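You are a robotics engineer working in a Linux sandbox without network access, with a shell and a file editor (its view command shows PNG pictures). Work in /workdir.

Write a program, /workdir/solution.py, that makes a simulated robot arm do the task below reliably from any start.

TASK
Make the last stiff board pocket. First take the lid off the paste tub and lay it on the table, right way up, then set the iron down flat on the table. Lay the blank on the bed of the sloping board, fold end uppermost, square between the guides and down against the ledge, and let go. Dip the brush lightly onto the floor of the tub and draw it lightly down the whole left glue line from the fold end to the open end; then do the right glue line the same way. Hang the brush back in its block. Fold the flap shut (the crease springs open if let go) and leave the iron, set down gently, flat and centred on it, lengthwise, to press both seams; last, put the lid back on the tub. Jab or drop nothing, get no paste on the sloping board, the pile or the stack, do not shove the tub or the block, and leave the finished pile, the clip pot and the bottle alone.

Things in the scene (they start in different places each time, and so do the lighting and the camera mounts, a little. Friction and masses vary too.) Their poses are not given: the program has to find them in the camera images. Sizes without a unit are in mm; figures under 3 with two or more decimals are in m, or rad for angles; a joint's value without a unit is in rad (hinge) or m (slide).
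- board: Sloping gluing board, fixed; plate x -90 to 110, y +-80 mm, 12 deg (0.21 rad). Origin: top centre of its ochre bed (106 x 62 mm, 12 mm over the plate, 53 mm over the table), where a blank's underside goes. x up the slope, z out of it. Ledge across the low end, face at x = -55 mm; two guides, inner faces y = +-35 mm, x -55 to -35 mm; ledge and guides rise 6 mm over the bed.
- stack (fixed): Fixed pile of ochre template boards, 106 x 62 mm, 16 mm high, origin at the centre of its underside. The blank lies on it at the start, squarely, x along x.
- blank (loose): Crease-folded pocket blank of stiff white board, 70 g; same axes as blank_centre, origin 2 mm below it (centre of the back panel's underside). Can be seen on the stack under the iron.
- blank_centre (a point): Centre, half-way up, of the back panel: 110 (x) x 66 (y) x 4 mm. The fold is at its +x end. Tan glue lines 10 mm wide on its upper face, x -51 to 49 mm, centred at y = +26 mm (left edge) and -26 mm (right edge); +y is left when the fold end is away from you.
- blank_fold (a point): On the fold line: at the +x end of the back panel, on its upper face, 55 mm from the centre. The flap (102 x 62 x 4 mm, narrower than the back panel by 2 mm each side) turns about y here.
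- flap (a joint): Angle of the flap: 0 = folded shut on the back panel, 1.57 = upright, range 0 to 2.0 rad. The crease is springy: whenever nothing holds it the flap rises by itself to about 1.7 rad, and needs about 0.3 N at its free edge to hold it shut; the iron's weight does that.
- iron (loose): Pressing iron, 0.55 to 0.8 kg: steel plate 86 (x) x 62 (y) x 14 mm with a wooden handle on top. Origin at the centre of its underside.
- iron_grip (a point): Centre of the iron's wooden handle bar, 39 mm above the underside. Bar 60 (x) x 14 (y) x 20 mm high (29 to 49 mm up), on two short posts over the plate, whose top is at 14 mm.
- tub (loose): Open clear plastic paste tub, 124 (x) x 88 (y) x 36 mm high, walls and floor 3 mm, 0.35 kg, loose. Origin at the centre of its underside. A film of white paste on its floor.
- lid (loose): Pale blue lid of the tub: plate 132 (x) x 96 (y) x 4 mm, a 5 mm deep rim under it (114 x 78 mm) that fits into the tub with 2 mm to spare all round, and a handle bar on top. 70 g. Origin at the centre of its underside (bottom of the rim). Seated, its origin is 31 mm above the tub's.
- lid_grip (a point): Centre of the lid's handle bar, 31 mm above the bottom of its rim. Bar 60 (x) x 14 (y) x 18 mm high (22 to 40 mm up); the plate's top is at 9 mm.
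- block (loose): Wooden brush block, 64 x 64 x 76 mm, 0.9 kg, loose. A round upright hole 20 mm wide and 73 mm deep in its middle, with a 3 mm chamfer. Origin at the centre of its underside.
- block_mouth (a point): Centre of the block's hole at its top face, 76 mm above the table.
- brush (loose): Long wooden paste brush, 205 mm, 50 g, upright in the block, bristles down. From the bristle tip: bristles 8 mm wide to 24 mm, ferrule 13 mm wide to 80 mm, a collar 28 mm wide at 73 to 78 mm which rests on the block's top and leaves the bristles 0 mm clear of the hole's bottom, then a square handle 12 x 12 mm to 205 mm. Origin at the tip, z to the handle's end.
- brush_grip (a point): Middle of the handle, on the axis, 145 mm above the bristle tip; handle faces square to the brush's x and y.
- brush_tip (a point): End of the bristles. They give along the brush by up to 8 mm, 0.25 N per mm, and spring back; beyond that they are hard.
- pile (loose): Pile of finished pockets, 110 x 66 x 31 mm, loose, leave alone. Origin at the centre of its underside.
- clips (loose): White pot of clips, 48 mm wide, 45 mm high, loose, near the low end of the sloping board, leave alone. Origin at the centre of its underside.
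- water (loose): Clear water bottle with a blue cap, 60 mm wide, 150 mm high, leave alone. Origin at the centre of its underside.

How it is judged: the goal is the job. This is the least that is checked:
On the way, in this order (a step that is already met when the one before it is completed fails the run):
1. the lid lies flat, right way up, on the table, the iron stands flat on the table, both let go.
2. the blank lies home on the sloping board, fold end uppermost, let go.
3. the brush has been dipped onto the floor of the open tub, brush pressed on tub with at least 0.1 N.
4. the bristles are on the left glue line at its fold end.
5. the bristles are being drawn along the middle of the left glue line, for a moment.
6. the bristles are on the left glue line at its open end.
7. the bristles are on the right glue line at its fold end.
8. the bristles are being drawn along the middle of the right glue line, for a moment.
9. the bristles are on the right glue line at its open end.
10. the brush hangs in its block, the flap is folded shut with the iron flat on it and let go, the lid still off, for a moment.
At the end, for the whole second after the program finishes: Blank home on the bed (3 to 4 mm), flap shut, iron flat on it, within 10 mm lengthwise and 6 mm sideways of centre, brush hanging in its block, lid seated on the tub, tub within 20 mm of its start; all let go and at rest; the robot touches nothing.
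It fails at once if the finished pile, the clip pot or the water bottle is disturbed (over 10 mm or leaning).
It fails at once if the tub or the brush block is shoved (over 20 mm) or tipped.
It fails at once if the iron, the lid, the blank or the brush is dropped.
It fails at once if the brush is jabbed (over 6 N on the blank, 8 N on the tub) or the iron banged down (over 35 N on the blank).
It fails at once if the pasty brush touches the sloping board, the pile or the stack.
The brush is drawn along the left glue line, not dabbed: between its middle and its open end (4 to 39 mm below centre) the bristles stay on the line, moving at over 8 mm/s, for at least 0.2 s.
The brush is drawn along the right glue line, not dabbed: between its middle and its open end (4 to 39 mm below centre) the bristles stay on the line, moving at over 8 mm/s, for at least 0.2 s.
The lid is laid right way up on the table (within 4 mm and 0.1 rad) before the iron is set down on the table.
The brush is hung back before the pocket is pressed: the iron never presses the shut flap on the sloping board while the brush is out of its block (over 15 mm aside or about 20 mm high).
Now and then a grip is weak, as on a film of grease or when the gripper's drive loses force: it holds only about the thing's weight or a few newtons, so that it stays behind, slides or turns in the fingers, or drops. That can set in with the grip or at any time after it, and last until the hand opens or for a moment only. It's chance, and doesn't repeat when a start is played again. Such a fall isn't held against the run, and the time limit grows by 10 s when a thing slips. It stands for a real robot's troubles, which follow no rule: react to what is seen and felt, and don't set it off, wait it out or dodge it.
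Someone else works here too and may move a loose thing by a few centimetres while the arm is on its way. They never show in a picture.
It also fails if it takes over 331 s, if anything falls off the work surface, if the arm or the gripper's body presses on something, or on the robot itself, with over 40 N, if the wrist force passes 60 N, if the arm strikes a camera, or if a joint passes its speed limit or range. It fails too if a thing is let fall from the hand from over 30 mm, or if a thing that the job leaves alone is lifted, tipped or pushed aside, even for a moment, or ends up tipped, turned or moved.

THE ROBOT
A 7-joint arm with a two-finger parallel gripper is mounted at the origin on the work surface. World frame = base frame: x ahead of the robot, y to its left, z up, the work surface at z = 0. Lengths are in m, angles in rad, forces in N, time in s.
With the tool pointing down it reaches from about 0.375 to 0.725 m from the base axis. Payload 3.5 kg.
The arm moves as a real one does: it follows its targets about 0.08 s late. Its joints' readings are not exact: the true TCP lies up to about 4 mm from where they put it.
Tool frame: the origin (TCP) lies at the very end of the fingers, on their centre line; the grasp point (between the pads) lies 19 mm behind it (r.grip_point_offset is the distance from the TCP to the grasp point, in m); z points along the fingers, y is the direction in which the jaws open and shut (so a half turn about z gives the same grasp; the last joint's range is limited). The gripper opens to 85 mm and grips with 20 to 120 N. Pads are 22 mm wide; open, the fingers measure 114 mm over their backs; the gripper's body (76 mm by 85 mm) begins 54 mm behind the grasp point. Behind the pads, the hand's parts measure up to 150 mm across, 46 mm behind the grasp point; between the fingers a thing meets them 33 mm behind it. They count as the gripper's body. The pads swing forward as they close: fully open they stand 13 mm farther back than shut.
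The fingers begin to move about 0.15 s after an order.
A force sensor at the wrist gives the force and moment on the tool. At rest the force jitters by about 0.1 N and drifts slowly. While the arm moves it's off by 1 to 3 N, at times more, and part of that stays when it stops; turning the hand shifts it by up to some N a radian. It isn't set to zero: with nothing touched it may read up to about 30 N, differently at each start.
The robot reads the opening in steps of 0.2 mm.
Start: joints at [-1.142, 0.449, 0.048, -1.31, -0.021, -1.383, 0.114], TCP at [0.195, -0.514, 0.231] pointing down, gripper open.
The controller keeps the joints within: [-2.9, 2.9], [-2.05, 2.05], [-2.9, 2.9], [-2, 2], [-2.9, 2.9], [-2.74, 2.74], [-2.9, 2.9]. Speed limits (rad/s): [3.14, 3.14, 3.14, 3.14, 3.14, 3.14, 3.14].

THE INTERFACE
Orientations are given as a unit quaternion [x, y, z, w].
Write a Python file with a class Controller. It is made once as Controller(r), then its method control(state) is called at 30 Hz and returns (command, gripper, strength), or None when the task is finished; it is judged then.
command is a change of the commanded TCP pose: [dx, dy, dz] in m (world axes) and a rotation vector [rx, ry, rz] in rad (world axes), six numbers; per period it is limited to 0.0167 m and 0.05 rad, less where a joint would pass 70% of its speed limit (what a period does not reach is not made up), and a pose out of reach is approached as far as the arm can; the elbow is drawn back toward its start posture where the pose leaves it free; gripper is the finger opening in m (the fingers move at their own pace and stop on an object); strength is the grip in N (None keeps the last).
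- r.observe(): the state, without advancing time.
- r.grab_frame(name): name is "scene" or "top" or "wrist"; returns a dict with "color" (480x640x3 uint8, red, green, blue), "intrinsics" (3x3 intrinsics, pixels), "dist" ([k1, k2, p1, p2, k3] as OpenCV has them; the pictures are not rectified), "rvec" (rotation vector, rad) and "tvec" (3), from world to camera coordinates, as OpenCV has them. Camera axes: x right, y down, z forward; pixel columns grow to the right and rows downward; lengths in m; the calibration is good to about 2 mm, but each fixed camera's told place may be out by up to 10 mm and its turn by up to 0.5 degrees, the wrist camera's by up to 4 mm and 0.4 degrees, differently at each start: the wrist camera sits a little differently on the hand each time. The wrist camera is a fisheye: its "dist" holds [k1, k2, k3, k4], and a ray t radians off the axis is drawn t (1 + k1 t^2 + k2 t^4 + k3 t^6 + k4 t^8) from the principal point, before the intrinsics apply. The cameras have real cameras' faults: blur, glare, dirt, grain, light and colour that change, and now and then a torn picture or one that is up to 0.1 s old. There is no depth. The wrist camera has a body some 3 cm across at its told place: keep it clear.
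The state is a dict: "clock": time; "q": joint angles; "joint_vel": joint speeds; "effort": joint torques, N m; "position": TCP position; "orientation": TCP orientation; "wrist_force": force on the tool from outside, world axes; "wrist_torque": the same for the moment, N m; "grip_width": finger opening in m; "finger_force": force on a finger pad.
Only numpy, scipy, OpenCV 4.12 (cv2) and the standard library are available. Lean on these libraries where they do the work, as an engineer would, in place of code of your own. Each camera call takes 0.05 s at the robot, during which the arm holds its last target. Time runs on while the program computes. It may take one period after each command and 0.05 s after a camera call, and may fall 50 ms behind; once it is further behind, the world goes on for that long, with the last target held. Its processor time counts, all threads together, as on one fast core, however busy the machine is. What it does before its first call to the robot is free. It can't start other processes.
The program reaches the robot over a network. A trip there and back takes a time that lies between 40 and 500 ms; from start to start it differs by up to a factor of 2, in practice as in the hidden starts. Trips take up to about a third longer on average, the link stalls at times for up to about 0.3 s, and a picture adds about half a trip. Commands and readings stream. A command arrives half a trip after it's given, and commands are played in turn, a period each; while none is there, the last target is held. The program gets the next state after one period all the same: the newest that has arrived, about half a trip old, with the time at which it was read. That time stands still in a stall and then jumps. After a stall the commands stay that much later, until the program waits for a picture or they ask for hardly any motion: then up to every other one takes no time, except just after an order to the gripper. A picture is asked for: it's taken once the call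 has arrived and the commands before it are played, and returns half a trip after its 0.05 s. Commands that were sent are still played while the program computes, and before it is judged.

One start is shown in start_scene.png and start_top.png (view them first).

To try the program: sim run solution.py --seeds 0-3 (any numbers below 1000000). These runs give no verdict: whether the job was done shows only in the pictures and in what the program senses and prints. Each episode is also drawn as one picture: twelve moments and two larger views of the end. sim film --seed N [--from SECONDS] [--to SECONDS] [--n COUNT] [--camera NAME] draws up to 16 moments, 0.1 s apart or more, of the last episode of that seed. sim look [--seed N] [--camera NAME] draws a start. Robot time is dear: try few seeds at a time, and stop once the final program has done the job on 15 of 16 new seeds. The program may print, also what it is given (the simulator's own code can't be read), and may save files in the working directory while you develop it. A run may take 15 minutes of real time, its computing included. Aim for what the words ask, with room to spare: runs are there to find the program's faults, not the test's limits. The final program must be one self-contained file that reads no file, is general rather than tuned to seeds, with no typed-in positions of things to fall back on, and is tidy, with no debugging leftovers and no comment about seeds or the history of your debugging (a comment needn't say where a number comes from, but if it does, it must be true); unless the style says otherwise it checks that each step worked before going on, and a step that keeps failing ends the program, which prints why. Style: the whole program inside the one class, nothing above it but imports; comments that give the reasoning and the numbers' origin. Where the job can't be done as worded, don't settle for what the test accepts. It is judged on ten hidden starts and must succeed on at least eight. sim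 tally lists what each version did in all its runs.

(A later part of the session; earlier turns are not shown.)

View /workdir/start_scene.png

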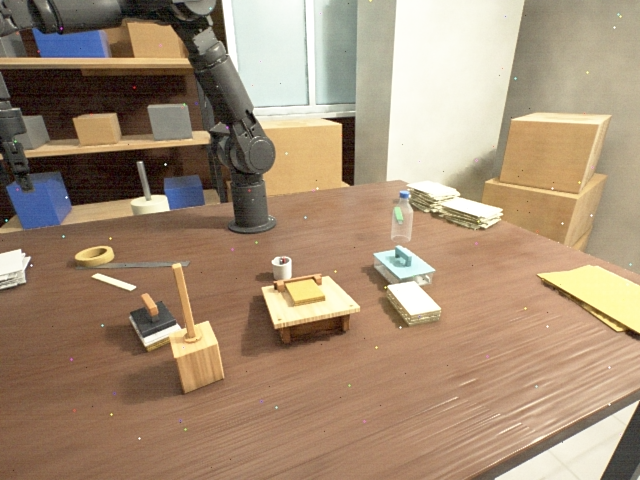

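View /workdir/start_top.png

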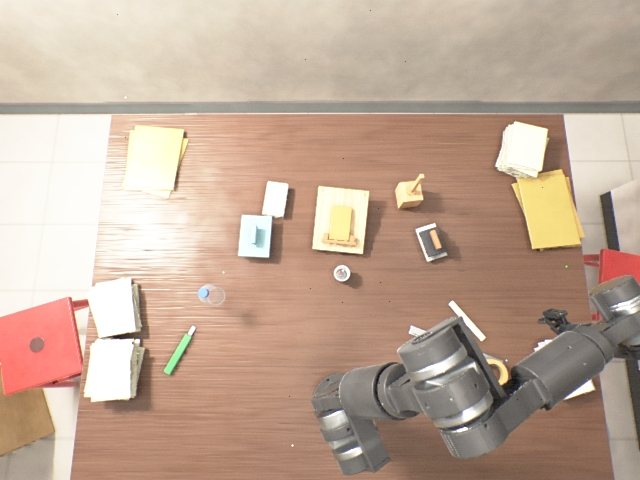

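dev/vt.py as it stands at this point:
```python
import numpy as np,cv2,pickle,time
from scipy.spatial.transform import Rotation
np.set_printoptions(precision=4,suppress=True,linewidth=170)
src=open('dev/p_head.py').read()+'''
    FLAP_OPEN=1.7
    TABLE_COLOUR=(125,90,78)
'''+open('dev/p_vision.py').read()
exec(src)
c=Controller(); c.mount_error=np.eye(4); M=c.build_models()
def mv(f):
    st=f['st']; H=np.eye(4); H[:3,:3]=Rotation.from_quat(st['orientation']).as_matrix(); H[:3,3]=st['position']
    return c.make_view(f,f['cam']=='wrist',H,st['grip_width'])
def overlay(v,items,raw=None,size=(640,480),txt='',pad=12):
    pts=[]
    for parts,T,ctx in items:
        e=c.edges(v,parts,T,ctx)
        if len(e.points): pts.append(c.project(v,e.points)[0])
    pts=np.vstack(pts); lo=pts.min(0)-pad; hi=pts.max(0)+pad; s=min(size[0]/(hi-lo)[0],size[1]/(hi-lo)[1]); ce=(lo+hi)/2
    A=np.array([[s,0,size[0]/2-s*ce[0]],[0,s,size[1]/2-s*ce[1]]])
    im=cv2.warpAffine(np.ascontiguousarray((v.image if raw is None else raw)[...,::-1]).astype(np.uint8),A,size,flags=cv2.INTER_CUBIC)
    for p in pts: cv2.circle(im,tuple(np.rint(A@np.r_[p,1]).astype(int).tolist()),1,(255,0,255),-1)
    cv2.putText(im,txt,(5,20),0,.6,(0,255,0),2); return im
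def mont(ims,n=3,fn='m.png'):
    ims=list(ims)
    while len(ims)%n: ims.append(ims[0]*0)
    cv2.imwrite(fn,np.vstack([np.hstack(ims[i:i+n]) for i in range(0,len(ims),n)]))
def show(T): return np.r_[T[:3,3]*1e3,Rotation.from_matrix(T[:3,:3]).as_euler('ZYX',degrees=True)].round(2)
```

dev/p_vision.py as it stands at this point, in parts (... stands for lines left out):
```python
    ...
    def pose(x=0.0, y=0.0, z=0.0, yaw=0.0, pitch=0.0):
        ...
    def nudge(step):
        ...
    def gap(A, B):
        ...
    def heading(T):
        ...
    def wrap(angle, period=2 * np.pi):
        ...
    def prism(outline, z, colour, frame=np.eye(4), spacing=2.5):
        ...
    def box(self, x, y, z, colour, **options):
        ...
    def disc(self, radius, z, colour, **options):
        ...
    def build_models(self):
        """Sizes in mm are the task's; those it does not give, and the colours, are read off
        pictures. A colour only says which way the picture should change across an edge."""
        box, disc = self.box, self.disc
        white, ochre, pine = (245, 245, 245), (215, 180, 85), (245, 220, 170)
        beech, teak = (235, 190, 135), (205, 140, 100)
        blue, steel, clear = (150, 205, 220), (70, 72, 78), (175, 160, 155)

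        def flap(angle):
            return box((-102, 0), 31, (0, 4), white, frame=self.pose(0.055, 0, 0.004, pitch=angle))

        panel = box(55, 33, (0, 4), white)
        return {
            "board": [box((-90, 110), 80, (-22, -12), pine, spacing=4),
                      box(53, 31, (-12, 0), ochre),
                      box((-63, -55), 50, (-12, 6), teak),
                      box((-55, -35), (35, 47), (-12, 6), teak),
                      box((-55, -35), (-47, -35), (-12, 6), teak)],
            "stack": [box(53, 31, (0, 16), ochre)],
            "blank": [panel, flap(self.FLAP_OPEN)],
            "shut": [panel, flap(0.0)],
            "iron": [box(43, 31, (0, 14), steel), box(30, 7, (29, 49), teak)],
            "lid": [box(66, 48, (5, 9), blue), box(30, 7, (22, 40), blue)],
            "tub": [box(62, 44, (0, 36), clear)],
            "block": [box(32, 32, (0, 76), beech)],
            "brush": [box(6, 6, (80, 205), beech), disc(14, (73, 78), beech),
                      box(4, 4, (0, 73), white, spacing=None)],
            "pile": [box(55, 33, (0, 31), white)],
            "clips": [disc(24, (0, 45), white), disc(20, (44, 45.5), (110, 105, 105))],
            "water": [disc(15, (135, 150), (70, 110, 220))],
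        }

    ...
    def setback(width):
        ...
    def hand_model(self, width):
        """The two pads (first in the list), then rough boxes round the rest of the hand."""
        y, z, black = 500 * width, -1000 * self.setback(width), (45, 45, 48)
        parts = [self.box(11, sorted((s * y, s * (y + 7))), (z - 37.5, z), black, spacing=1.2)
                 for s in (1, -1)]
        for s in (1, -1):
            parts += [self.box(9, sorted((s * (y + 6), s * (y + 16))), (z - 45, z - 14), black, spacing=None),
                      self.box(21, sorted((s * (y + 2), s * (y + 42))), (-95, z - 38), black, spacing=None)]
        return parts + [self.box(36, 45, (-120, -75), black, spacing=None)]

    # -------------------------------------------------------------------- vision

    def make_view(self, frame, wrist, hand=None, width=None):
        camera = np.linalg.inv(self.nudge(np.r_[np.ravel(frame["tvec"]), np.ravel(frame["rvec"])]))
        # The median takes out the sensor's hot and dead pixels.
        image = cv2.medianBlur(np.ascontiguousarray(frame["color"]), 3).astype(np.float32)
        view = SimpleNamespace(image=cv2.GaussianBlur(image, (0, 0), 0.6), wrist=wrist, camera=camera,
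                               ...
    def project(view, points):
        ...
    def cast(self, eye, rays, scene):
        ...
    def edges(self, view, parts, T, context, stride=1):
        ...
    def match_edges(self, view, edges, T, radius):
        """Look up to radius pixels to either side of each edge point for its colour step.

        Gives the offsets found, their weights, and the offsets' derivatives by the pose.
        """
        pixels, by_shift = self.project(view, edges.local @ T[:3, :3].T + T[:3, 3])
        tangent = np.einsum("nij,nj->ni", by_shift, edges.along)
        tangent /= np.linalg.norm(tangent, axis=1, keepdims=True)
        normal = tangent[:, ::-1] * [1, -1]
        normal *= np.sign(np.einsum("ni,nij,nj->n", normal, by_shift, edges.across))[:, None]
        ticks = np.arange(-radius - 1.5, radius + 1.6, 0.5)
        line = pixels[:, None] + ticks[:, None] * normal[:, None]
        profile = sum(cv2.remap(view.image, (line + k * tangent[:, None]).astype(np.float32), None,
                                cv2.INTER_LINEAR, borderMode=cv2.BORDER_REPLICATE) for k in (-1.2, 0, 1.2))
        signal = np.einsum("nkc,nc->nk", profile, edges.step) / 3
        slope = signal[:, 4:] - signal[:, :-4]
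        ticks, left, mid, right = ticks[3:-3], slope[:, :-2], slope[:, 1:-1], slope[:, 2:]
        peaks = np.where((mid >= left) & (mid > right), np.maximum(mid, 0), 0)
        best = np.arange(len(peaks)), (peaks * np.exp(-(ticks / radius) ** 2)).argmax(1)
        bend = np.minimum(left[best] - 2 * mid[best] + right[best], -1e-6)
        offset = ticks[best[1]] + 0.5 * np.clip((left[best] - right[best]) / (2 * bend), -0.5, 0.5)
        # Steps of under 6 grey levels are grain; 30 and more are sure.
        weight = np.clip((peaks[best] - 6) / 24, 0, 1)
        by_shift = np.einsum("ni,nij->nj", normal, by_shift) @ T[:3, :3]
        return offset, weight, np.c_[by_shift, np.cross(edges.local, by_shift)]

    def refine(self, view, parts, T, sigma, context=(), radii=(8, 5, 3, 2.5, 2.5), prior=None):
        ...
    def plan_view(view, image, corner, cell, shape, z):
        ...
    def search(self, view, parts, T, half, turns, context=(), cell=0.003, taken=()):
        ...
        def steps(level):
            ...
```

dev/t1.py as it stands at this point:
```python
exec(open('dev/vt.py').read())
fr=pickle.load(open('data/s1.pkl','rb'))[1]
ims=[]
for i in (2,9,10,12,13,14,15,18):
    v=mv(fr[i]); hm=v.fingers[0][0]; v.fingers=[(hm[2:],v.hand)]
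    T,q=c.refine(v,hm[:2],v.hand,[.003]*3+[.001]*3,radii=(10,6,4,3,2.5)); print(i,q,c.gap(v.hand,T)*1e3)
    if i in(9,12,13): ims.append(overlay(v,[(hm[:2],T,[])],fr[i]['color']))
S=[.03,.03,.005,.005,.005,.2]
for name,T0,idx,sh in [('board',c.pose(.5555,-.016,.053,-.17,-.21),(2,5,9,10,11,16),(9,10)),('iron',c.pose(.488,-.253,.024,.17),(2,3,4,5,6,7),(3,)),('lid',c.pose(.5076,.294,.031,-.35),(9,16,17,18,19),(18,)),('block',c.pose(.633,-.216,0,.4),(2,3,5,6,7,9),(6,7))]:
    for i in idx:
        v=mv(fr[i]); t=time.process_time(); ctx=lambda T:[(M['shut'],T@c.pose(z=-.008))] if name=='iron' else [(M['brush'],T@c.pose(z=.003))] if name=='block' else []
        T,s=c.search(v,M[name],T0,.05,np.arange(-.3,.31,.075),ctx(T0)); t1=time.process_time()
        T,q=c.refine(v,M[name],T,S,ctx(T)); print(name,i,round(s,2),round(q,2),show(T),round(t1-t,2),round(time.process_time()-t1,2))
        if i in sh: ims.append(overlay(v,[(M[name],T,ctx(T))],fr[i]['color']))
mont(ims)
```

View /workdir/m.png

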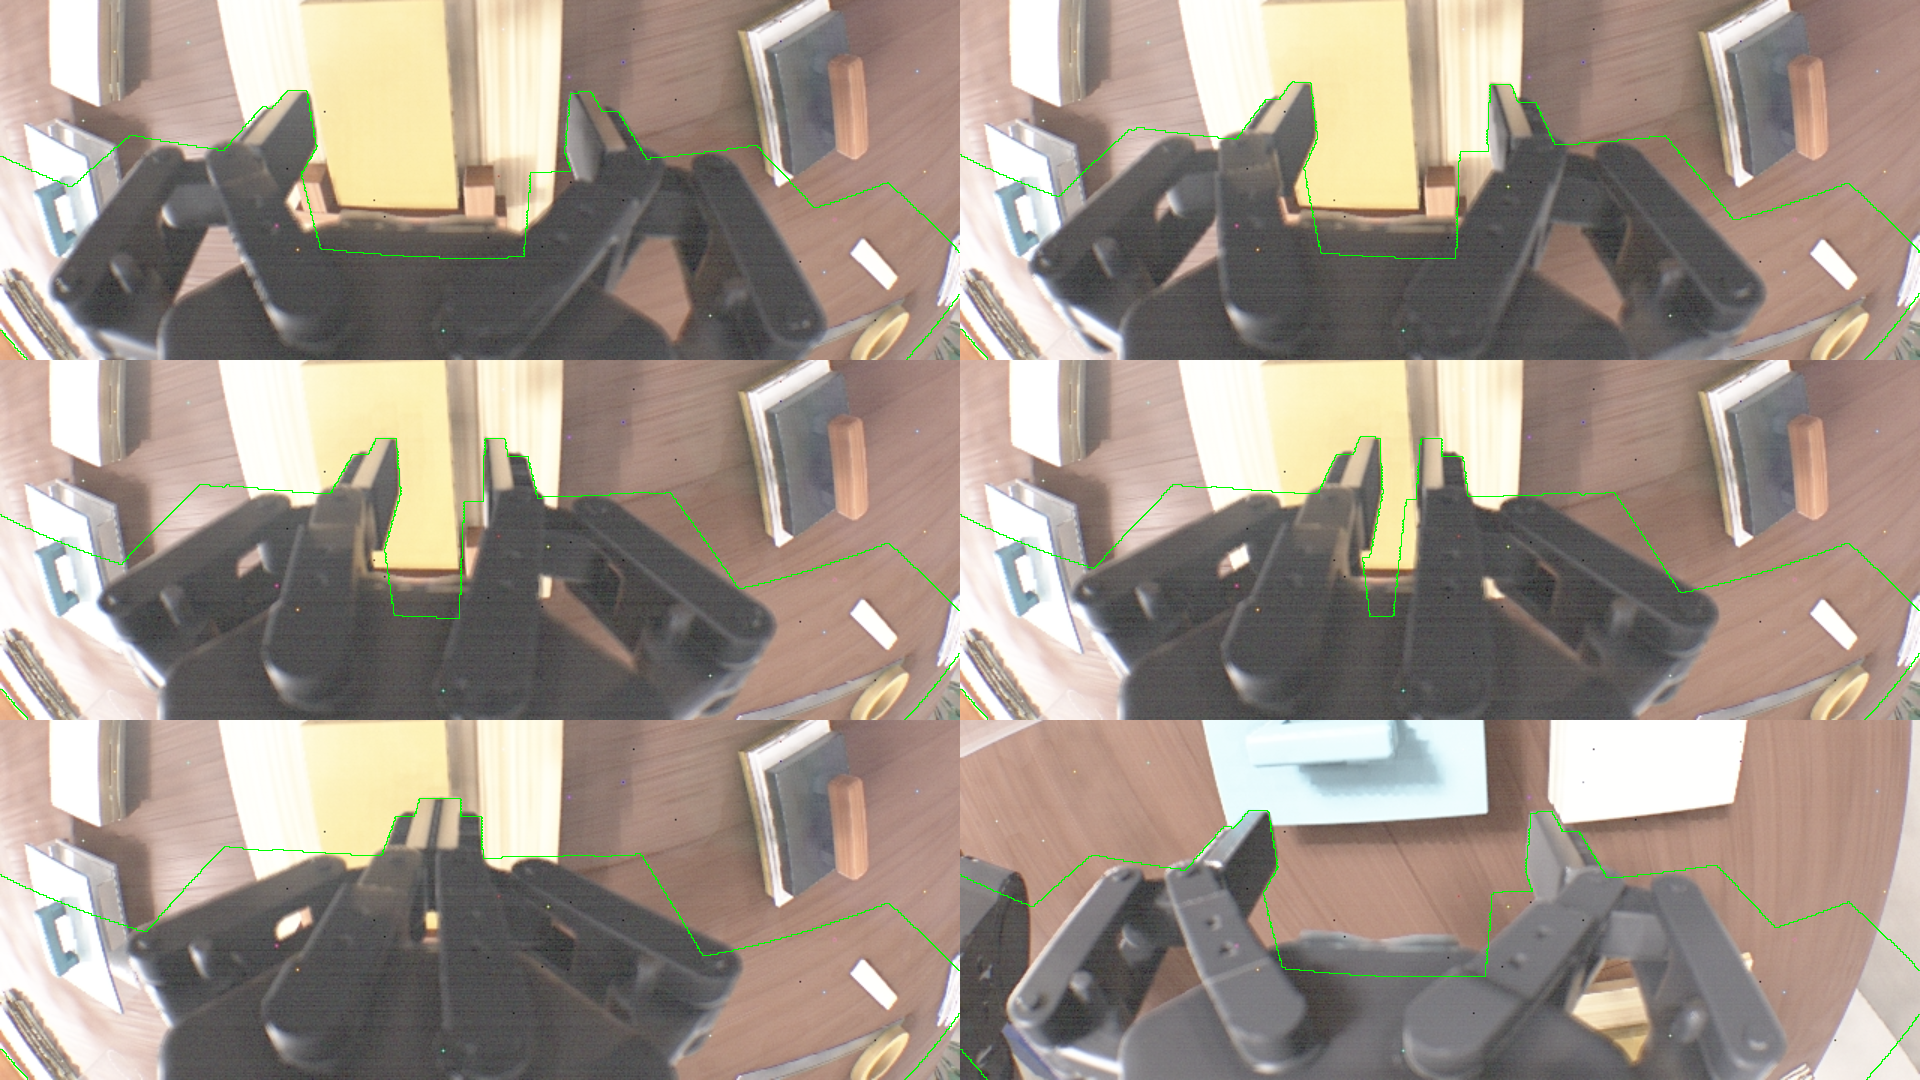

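```bash
cd /workdir; python3 - <<'E'
s=open('dev/p_vision.py').read()
a=s.index("        for s in (1, -1):\n            parts +="); b=s.index("    # -------------------------------------------------------------------- vision")
s=s[:a]+'''        for s in (1, -1):
            for depth, sides, heights in ((8, (y + 6, y + 14), (z - 45, z - 8)),
                                          (13, (y + 3, y + 42), (-95, z - 45)),
                                          (20, (y / 2 + 9, y / 2 + 50), (-110, z - 57))):
                parts.append(self.box(depth, sorted(s * v for v in sides), heights, black, spacing=None))
        return parts + [self.box(36, 60, (-130, -99), black, spacing=None)]

'''+s[b:]
open('dev/p_vision.py','w').write(s)
E
cat > dev/t3.py <<'E'
exec(open('dev/vt.py').read())
from scipy.optimize import least_squares
import copy
fr=pickle.load(open('data/s1.pkl','rb'))[1]
for i in (2,9,10,11,12,13,14,15,18):
    v=mv(fr[i]); hm=v.fingers[0][0]; v.fingers=[(hm[2:],v.hand)]
    T,q=c.refine(v,hm[:2],v.hand,[.003]*3+[.001]*3,radii=(10,6,4,3,2.5)); print(i,round(q,2),c.gap(v.hand,T)*1e3)
S=[.03,.03,.005,.005,.005,.2]
def fk(q):
    T=np.eye(4)
    for a,s,t,qq in zip('zyzyzyz',(1,1,1,-1,1,-1,1),[(0,0,.2478),(0,0,0),(0,.0708,.4158),(0,0,0),(0,-.068,.3696),(0,0,0),(0,-.0568,0)],q):
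        D=np.eye(4); D[:3,3]=t; D[:3,:3]=Rotation.from_euler(a,s*qq).as_matrix(); T=T@D
    return T@c.pose(z=.3208,yaw=np.pi)
obs=[];T0s=[]
for k,(name,T0,idx) in enumerate([('board',c.pose(.5455,-.0135,.053,-.2,-.21),(2,3,4,5,6,9,10,11,16,17)),('lid',c.pose(.500,.294,.031,-.357),(9,16,17,18,19)),('block',c.pose(.626,-.211,0,.283),(2,3,4,5,6,7,9,10,11))]):
    T0s.append(T0)
    for i in idx:
        v=mv(fr[i]); ctx=[(M['brush'],T0@c.pose(z=.003))] if name=='block' else []
        T,q=c.refine(v,M[name][:1],T0,[.01]*3+[.02]*3,ctx); print(name,i,round(q,2),show(T))
        e=c.edges(v,M[name][:1],T,ctx); off,w,J=c.match_edges(v,e,T,2.5)
        P=e.local@T[:3,:3].T+T[:3,3]; px,Jp=c.project(v,P); t=np.einsum('nij,nj->ni',Jp,e.along); t/=np.linalg.norm(t,axis=1)[:,None]; n=t[:,::-1]*[1,-1]; n*=np.sign(np.einsum('ni,nij,nj->n',n,Jp,e.across))[:,None]
        ok=(w>.5)&(abs(off)<1.5); obs.append((k,v,fr[i]['st']['q'],e.local[ok],(px+off[:,None]*n)[ok],n[ok],-np.sign(e.step.sum(1))[ok]))
def res(x,use):
    out=[]
    for k,v,q,L,px,n,sg in obs:
        u=copy.copy(v); u.camera=fk(q+x[7:14]*use[1])@np.linalg.inv(fk(q))@v.camera@c.nudge(x[:6]); u.K=v.K.copy(); u.K[[0,1],[0,1]]*=1+x[6]*use[0]; u.K[:2,2]+=x[24:26]*use[0]*300
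        T=c.pose(*x[14+3*k:16+3*k],0)@T0s[k]; T[:3,:3]=c.pose(yaw=x[16+3*k])[:3,:3]@T[:3,:3]
        out.append(((c.project(u,L@T[:3,:3].T+T[:3,3])[0]-px)*n).sum(1)+sg*x[23]*100)
    return np.r_[np.concatenate(out),x*30]
for use in((0,0),(1,0),(0,1),(1,1)):
    r=least_squares(res,np.zeros(26),args=(use,),loss='soft_l1',f_scale=.4); print(use,r.fun.std(),'mount',r.x[:6]*1e3,'f',r.x[6],r.x[24:]*300,'dq',r.x[7:14]*1e3,'swell',r.x[23]*100)
    print(' hand in tool', np.linalg.inv(v.hand)[:3,:3]@v.camera[:3,:3]@r.x[:3]*1e3)
E
python3 dev/t3.py
```

```text
2 0.79 [-2.7807  2.026  -0.6578  0.0293  0.0101 -0.0376]
9 0.83 [-2.3818  2.2016 -1.1824 -0.009   0.0025  0.0038]
10 0.52 [-1.5542  2.659  -3.1342  0.0358  0.0143 -0.0289]
11 0.84 [-6.4503 -0.0134  4.1188 -0.0281  0.0097  0.015 ]
12 0.87 [-2.9795  1.7923 -1.0148 -0.0493 -0.0051  0.0701]
13 0.95 [-3.2609  1.7546 -1.8403 -0.139  -0.0089  0.0826]
14 0.92 [-3.7337  1.6879 -0.957  -0.001   0.      0.0627]
15 0.61 [-3.6792  1.866  -1.3465  0.0004  0.0016  0.0006]
18 0.6 [-2.1039  2.6867 -2.0848 -0.001   0.0035  0.0103]
board 2 0.95 [547.34 -13.4   55.3  -11.7  -11.7    0.75]
board 3 0.93 [547.63 -14.9   54.47 -11.71 -11.59   0.64]
board 4 0.9 [548.07 -14.73  53.94 -11.67 -11.29   0.86]
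board 5 0.68 [547.11 -13.22  54.87 -11.49 -11.5    0.71]
board 6 0.77 [547.79 -14.21  55.77 -11.9  -11.67   0.7 ]
board 9 1.0 [545.88 -13.26  52.89 -11.66 -11.56   0.55]
board 10 0.84 [546.43 -13.88  52.38 -11.68 -11.52   0.59]
board 11 1.0 [546.32 -14.01  51.85 -11.61 -11.76  -0.02]
board 16 0.91 [543.86 -13.51  50.24 -11.51 -11.72   0.39]
board 17 0.92 [543.55 -14.86  49.13 -11.23 -11.8   -0.02]
lid 9 0.95 [499.35 296.51  32.45 -20.49   0.45   0.44]
lid 16 1.0 [497.98 295.21  30.65 -20.36   0.66   0.27]
lid 17 0.89 [500.47 293.6   29.85 -20.49   0.32   0.05]
lid 18 1.0 [501.02 292.27  29.83 -20.43   0.14  -0.29]
lid 19 1.0 [503.33 294.74  29.38 -20.47   0.13  -0.36]
block 2 0.85 [ 626.55 -211.13    2.74   16.46   -1.04    0.87]
block 3 0.95 [ 626.63 -212.24    1.05   16.05   -0.52    0.93]
block 4 0.94 [ 626.84 -212.67    0.35   16.03   -0.58    0.92]
block 5 1.0 [ 626.44 -211.18    3.07   16.17   -0.02    0.06]
block 6 0.99 [ 626.23 -210.37    2.11   16.06    0.93    1.08]
block 7 0.96 [ 627.57 -206.9     0.44   16.14   -0.32    0.94]
block 9 0.89 [ 625.14 -209.73    2.32   16.13    0.32    0.01]
block 10 0.92 [ 625.47 -211.05   -1.07   16.01    0.33    0.48]
block 11 0.99 [ 625.8  -211.45   -1.88   16.2     0.12    0.35]
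(0, 0) 0.6921922643119087 mount [-3.6861 -1.3145 -1.1183  2.2669 10.3728 -2.5245] f 1.3131475365006961e-22 [0. 0.] dq [-0.  0.  0.  0.  0. -0. -0.] swell 0.040626563009850375
 hand in tool [ 1.5757 -3.6825 -0.7226]
(1, 0) 0.6553479666839057 mount [-3.5216 -0.7887 -2.4682  0.1276  5.923  -3.1998] f 0.004253911175888899 [-1.0815  1.1402] dq [-0. -0.  0.  0.  0.  0. -0.] swell 0.001945049372505282
 hand in tool [ 1.4341 -3.5178 -2.1643]
(0, 1) 0.6106268942292457 mount [-2.777  -1.9885 -0.2654  1.4393  6.3817 -2.0695] f -5.779564408002292e-22 [0. 0.] dq [-2.7594 -2.2321 -2.1683  1.7209 -2.5717  1.5968 -3.6732] swell 0.24047303418913038
 hand in tool [ 1.9922 -2.7729  0.2811]
(1, 1) 0.6036626171701703 mount [-2.5917 -1.9071 -0.2665 -0.7472  5.8326 -0.6531] f -1.1192418663058435e-05 [0.043  0.7048] dq [-2.499  -2.3527 -1.9507  1.3673 -2.9762  1.6797 -4.9521] swell 0.23491241380393943
 hand in tool [ 1.9137 -2.5877  0.258 ]
```

```bash
cd /workdir; cat > dev/t4.py <<'E'
exec(open('dev/vt.py').read())
fr=pickle.load(open('data/s1.pkl','rb'))[1]
c.mount_error=c.nudge(np.array([-2.7,-1.95,-.27,1.4,6.4,-2])*1e-3)
ims=[]
for i in (2,3,4,5,7,11):
    v=mv(fr[i]); T=c.pose(.484,-.2515,.024,.15)
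    B,q=c.refine(v,M['shut'],T@c.pose(z=-.008),[.005,.005,.001,.005,.005,.05],[(M['iron'],T),(M['stack'],T@c.pose(z=-.024))]); print('blank',q,show(B))
    T,q=c.refine(v,M['iron'],T,[.005,.005,.001,.005,.005,.05],[(M['shut'],B)]); print(i,q,show(T))
    ims.append(overlay(v,[(M['iron'],T,[(M['shut'],B)]),(M['shut'],B,[(M['iron'],T)])],fr[i]['color']))
mont(ims)
E
python3 dev/t4.py
```

View /workdir/m.png

```text
blank 0.8686440677966102 [ 485.06 -251.39   15.2     9.02   -0.01   -0.01]
2 0.6885245901639344 [ 487.07 -250.81   23.28    8.97   -0.01    0.13]
blank 0.7604790419161677 [ 485.64 -251.03   15.69    8.43    0.06    0.01]
3 0.5941422594142259 [ 484.92 -250.84   23.43    8.13   -0.      0.19]
blank 0.8513513513513513 [ 485.77 -251.59   15.65    8.47    0.08    0.01]
4 0.46638655462184875 [ 485.12 -250.87   24.13    8.53   -0.01    0.01]
blank 0.6635514018691588 [ 486.1  -252.66   15.87   10.26    0.03   -0.02]
5 0.430622009569378 [ 484.26 -252.6    23.72    9.31    0.01   -0.18]
blank 0.908675799086758 [ 486.05 -250.86   16.      9.07    0.03    0.01]
7 0.6691176470588235 [ 485.33 -250.68   23.7     8.41    0.02    0.12]
blank 0.6198830409356725 [ 484.71 -253.44   16.14    9.     -0.04    0.05]
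11 0.49214659685863876 [ 488.49 -251.87   22.3     8.94   -0.11   -0.11]
```

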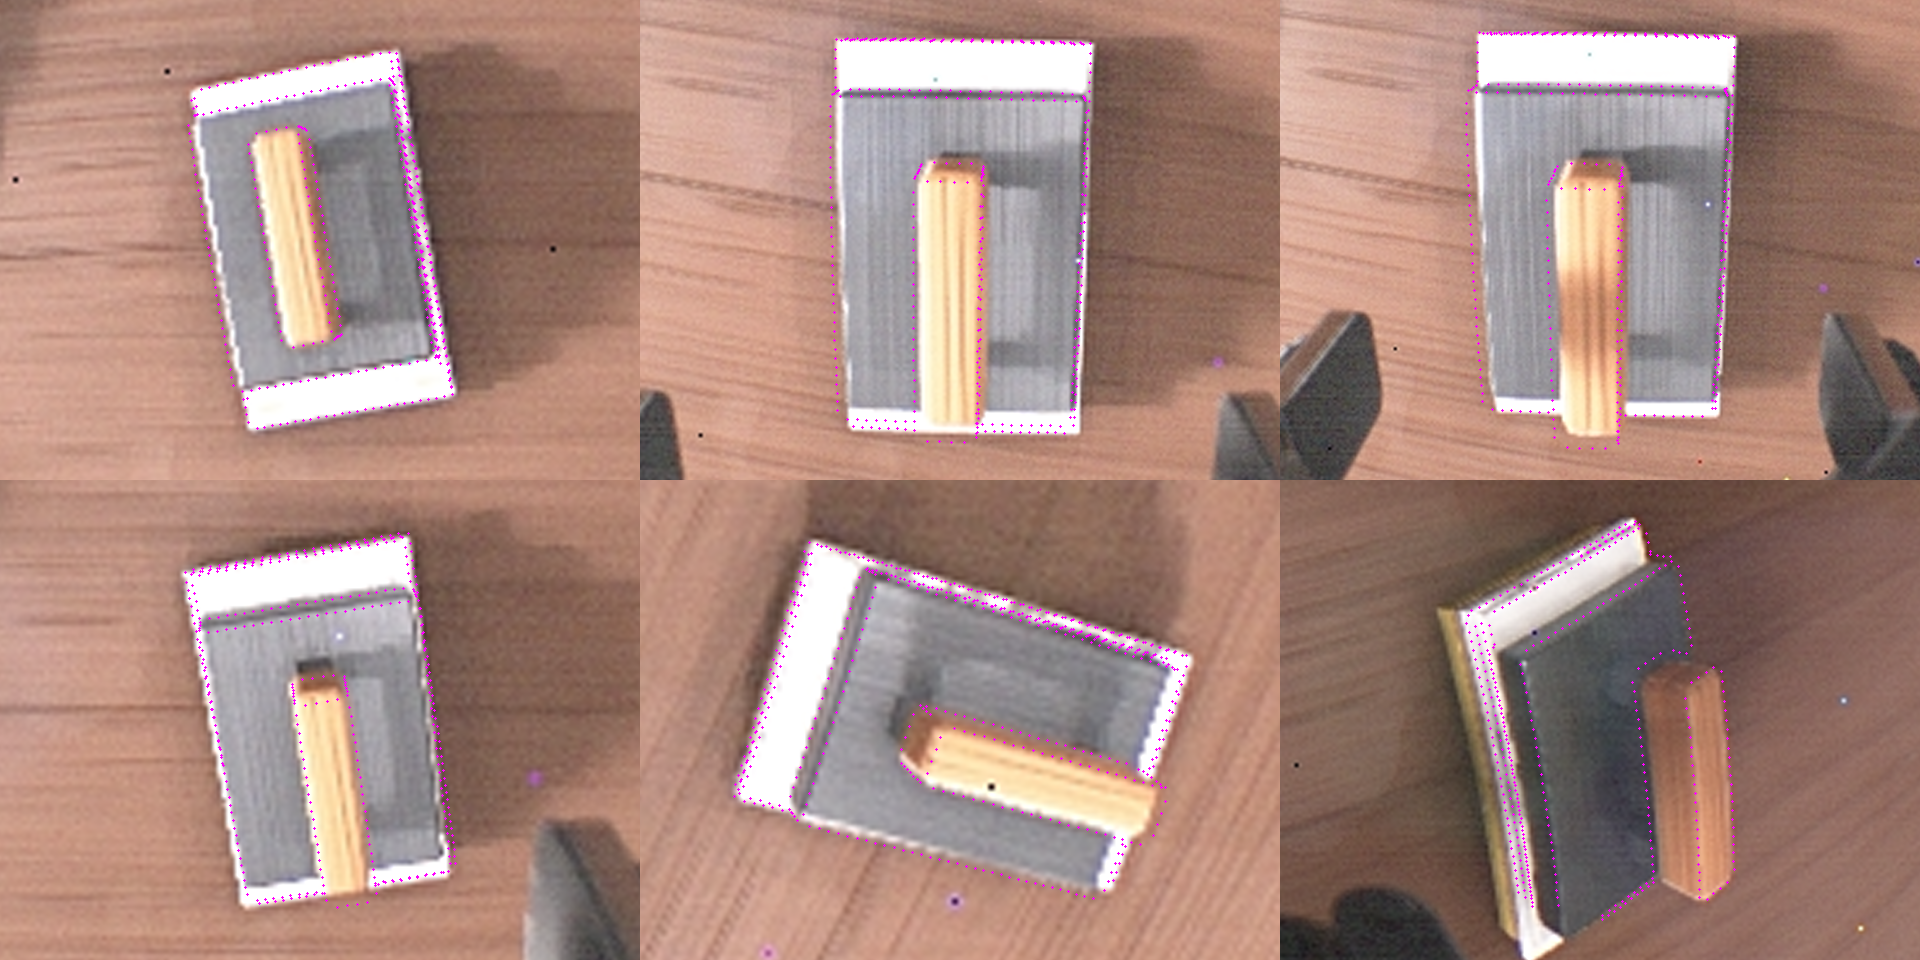

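```bash
cd /workdir; python3 - <<'E'
s=open('dev/p_vision.py').read()
s=s.replace('''            "iron": [box(43, 31, (0, 14), steel), box(30, 7, (29, 49), teak)],''','''            # The iron's edges are rounded, so it shows about a millimetre smaller than it is.
            "iron": [box(42.3, 30.3, (1, 12.5), steel), box(29, 6.4, (30.5, 47.5), teak)],''').replace("(70, 72, 78)","(78, 80, 88)")
open('dev/p_vision.py','w').write(s)
E
for s in 18 19 20 21 22 23 24 25 26 27 28 29 30 31 32 33 34 35; do sim look --seed $s --camera top >/dev/null; done
cat > dev/t5.py <<'E'
exec(open('dev/vt.py').read())
f=pickle.load(open('data/s1.pkl','rb'))[1][0]
ims=[]
import copy
def moved(parts,dz):
    out=[]
    for p in parts:
        p=copy.copy(p); p.points=p.points+[0,0,dz]; p.planes=p.planes.copy(); p.planes[:,3]-=p.planes[:,2]*dz; out.append(p)
    return out
M['ironb']=M['iron']+moved(M['shut'],-.008)
for k in [1,2,3,4,5,6]+list(range(9,39)):
    f['color']=cv2.imread(f'pics/look_{k}.png')[...,::-1].copy(); v=mv(f); t=time.process_time()
    taken=[];items=[];out=[]
    for name,z,pitch,turns,rad in [('board',.053,-.21,np.arange(-.6,.61,.06),.11),('lid',.031,0,np.arange(-1.5,1.6,.1),.09),('ironb',.024,0,np.arange(-1.5,1.6,.12),.08),('block',0,0,np.arange(-.75,.8,.15),.07),('pile',0,0,np.arange(-1.5,1.6,.12),.06),('clips',0,0,[0],.04),('water',0,0,[0],0)]:
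        T,s=c.search(v,M[name],c.pose(.53,0,z,0,pitch),(.27,.5),turns,cell=.004,taken=taken); taken.append((T[:2,3],rad)); items.append((M[name],T,[]))
        out.append(f'{name} {s:.2f} {T[0,3]:.2f},{T[1,3]:.2f}'+(f' r{np.hypot(*T[:2,3]):.3f}' if name=='block' else ''))
    print(k,' | '.join(out),round(time.process_time()-t,1))
    ims.append(overlay(v,items,f['color'],(320,200),str(k)))
mont(ims,6)
E
python3 dev/t5.py
```

View /workdir/m.png

```text
1 board 0.50 0.56,-0.01 | lid 0.77 0.51,0.30 | ironb 0.45 0.49,-0.26 | block 0.64 0.64,-0.21 r0.672 | pile 0.77 0.65,0.21 | clips 0.41 0.37,0.02 | water 0.59 0.31,0.42 8.1
2 board 0.53 0.55,0.02 | lid 0.80 0.47,0.26 | ironb 0.45 0.50,-0.30 | block 0.68 0.63,0.20 r0.662 | pile 0.81 0.65,-0.22 | clips 0.42 0.38,-0.01 | water 0.60 0.31,0.38 8.1
3 board 0.50 0.54,-0.02 | lid 0.80 0.50,0.28 | ironb 0.42 0.47,-0.26 | block 0.58 0.64,-0.22 r0.675 | pile 0.84 0.65,0.21 | clips 0.40 0.39,0.03 | water 0.65 0.34,0.40 8.8
4 board 0.48 0.55,-0.05 | lid 0.81 0.49,0.24 | ironb 0.44 0.51,-0.32 | block 0.69 0.67,0.19 r0.696 | pile 0.82 0.65,-0.24 | clips 0.44 0.42,-0.04 | water 0.63 0.34,0.37 8.7
5 board 0.44 0.55,-0.03 | lid 0.79 0.51,0.24 | ironb 0.43 0.46,-0.29 | block 0.56 0.61,-0.23 r0.655 | pile 0.82 0.66,0.17 | clips 0.39 0.39,0.00 | water 0.61 0.34,0.39 8.9
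6 board 0.37 0.57,0.02 | lid 0.83 0.47,-0.25 | ironb 0.47 0.47,0.26 | block 0.72 0.65,0.22 r0.688 | pile 0.82 0.66,-0.20 | clips 0.47 0.39,0.03 | water 0.60 0.33,0.38 8.7
9 board 0.48 0.55,-0.01 | lid 0.79 0.49,-0.29 | ironb 0.52 0.51,0.28 | block 0.60 0.64,-0.21 r0.675 | pile 0.82 0.63,0.23 | clips 0.42 0.37,-0.02 | water 0.61 0.31,0.38 9.0
10 board 0.49 0.55,-0.01 | lid 0.82 0.51,0.26 | ironb 0.46 0.46,-0.30 | block 0.69 0.61,-0.26 r0.659 | pile 0.82 0.66,0.18 | clips 0.44 0.37,-0.00 | water 0.63 0.35,0.39 7.7
11 board 0.46 0.55,0.03 | lid 0.80 0.46,-0.26 | ironb 0.53 0.52,0.27 | block 0.62 0.63,-0.20 r0.657 | pile 0.84 0.65,0.22 | clips 0.43 0.37,0.00 | water 0.66 0.31,0.40 8.4
12 board 0.47 0.55,-0.02 | lid 0.80 0.47,-0.28 | ironb 0.42 0.49,0.28 | block 0.65 0.65,-0.19 r0.682 | pile 0.78 0.64,0.21 | clips 0.46 0.39,0.03 | water 0.49 0.31,0.39 8.0
13 board 0.52 0.58,-0.02 | lid 0.80 0.52,0.26 | ironb 0.47 0.50,-0.25 | block 0.67 0.66,-0.20 r0.689 | pile 0.82 0.67,0.20 | clips 0.44 0.42,-0.01 | water 0.59 0.33,0.39 6.4
14 board 0.36 0.53,-0.02 | lid 0.77 0.51,-0.28 | ironb 0.31 0.47,0.27 | block 0.56 0.63,-0.25 r0.682 | pile 0.76 0.64,0.20 | clips 0.36 0.37,-0.02 | water 0.40 0.31,0.36 7.3
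15 board 0.42 0.55,0.03 | lid 0.81 0.49,0.26 | ironb 0.44 0.50,-0.26 | block 0.58 0.64,-0.22 r0.675 | pile 0.81 0.66,0.21 | clips 0.42 0.40,0.04 | water 0.65 0.33,0.40 6.7
16 board 0.38 0.57,0.01 | lid 0.78 0.48,0.28 | ironb 0.42 0.52,-0.26 | block 0.54 0.65,-0.21 r0.688 | pile 0.81 0.65,0.22 | clips 0.40 0.40,0.03 | water 0.60 0.33,0.36 9.2
17 board 0.44 0.58,-0.01 | lid 0.78 0.50,-0.27 | ironb 0.36 0.53,0.25 | block 0.58 0.67,0.23 r0.713 | pile 0.81 0.66,-0.22 | clips 0.44 0.41,0.01 | water 0.64 0.31,0.39 9.2
18 board 0.37 0.57,-0.00 | lid 0.82 0.49,-0.27 | ironb 0.37 0.51,0.20 | block 0.58 0.66,-0.26 r0.708 | pile 0.85 0.65,0.19 | clips 0.44 0.41,-0.02 | water 0.66 0.34,0.37 8.2
19 board 0.38 0.52,-0.03 | lid 0.82 0.50,0.22 | ironb 0.48 0.42,-0.28 | block 0.64 0.60,-0.23 r0.645 | pile 0.78 0.64,0.17 | clips 0.37 0.36,-0.00 | water 0.64 0.33,0.40 7.4
20 board 0.52 0.57,-0.05 | lid 0.80 0.50,-0.32 | ironb 0.56 0.49,0.25 | block 0.64 0.65,-0.24 r0.695 | pile 0.83 0.66,0.17 | clips 0.42 0.39,-0.02 | water 0.59 0.33,0.37 7.3
21 board 0.42 0.56,-0.01 | lid 0.79 0.50,-0.31 | ironb 0.41 0.54,0.25 | block 0.60 0.67,-0.22 r0.703 | pile 0.78 0.67,0.19 | clips 0.46 0.41,0.00 | water 0.54 0.33,0.37 8.1
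22 board 0.45 0.54,0.02 | lid 0.79 0.47,-0.24 | ironb 0.38 0.47,0.29 | block 0.61 0.64,0.22 r0.676 | pile 0.81 0.63,-0.20 | clips 0.37 0.37,0.02 | water 0.62 0.31,0.40 9.2
23 board 0.55 0.55,0.00 | lid 0.81 0.51,-0.26 | ironb 0.43 0.50,0.26 | block 0.50 0.64,-0.22 r0.680 | pile 0.81 0.65,0.22 | clips 0.48 0.40,0.01 | water 0.63 0.33,0.40 6.9
24 board 0.49 0.55,0.02 | lid 0.79 0.50,-0.25 | ironb 0.47 0.49,0.31 | block 0.69 0.63,0.25 r0.673 | pile 0.79 0.63,-0.19 | clips 0.42 0.38,0.00 | water 0.62 0.29,0.42 9.2
25 board 0.60 0.54,-0.05 | lid 0.80 0.44,-0.29 | ironb 0.56 0.51,0.28 | block 0.67 0.65,0.18 r0.671 | pile 0.82 0.62,-0.26 | clips 0.36 0.37,-0.05 | water 0.61 0.33,0.41 7.6
26 board 0.53 0.57,-0.00 | lid 0.81 0.52,0.28 | ironb 0.43 0.51,-0.28 | block 0.56 0.65,-0.23 r0.690 | pile 0.84 0.67,0.21 | clips 0.46 0.41,-0.00 | water 0.63 0.32,0.40 7.7
27 board 0.48 0.54,-0.04 | lid 0.82 0.50,0.25 | ironb 0.43 0.49,-0.28 | block 0.64 0.62,-0.23 r0.664 | pile 0.83 0.65,0.18 | clips 0.38 0.38,-0.01 | water 0.64 0.33,0.38 7.7
28 board 0.36 0.55,-0.03 | lid 0.81 0.48,0.25 | ironb 0.43 0.50,-0.29 | block 0.63 0.67,-0.23 r0.713 | pile 0.81 0.67,0.20 | clips 0.43 0.40,0.00 | water 0.63 0.33,0.38 8.0
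29 board 0.42 0.55,-0.04 | lid 0.78 0.49,-0.30 | ironb 0.42 0.52,0.26 | block 0.56 0.66,0.19 r0.689 | pile 0.81 0.64,-0.24 | clips 0.46 0.41,0.00 | water 0.62 0.31,0.39 8.7
30 board 0.47 0.58,-0.04 | lid 0.80 0.54,0.26 | ironb 0.46 0.49,-0.27 | block 0.57 0.67,-0.25 r0.711 | pile 0.79 0.67,0.20 | clips 0.44 0.42,-0.06 | water 0.63 0.34,0.36 9.3
31 board 0.51 0.55,-0.00 | lid 0.79 0.46,0.24 | ironb 0.42 0.47,-0.28 | block 0.61 0.63,0.20 r0.660 | pile 0.81 0.61,-0.22 | clips 0.38 0.37,-0.04 | water 0.60 0.31,0.37 9.1
32 board 0.51 0.54,-0.03 | lid 0.81 0.47,0.22 | ironb 0.39 0.47,-0.32 | block 0.61 0.66,-0.24 r0.706 | pile 0.82 0.65,0.18 | clips 0.39 0.38,-0.03 | water 0.62 0.32,0.38 8.6
33 board 0.42 0.53,-0.01 | lid 0.80 0.47,-0.27 | ironb 0.45 0.49,0.29 | block 0.52 0.64,0.21 r0.676 | pile 0.83 0.63,-0.23 | clips 0.36 0.37,-0.04 | water 0.63 0.29,0.41 8.9
34 board 0.54 0.55,-0.01 | lid 0.81 0.47,0.25 | ironb 0.43 0.53,-0.27 | block 0.59 0.65,-0.19 r0.677 | pile 0.84 0.61,0.22 | clips 0.41 0.38,0.00 | water 0.62 0.28,0.38 9.9
35 board 0.39 0.57,0.00 | lid 0.72 0.53,-0.28 | ironb 0.36 0.52,0.30 | block 0.53 0.67,0.20 r0.695 | pile 0.34 0.70,-0.25 | clips 0.38 0.42,-0.04 | water 0.54 0.34,0.38 8.2
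36 board 0.48 0.57,-0.02 | lid 0.80 0.52,0.25 | ironb 0.46 0.49,-0.30 | block 0.63 0.66,-0.27 r0.710 | pile 0.82 0.67,0.20 | clips 0.41 0.39,0.02 | water 0.64 0.33,0.38 8.8
37 board 0.50 0.53,0.01 | lid 0.77 0.48,-0.25 | ironb 0.54 0.49,0.28 | block 0.58 0.63,-0.21 r0.661 | pile 0.82 0.63,0.20 | clips 0.43 0.38,0.01 | water 0.63 0.33,0.37 12.5
38 board 0.45 0.54,-0.02 | lid 0.79 0.50,-0.27 | ironb 0.48 0.46,0.23 | block 0.65 0.64,0.21 r0.676 | pile 0.76 0.64,-0.25 | clips 0.37 0.37,-0.02 | water 0.62 0.29,0.40 12.3
```

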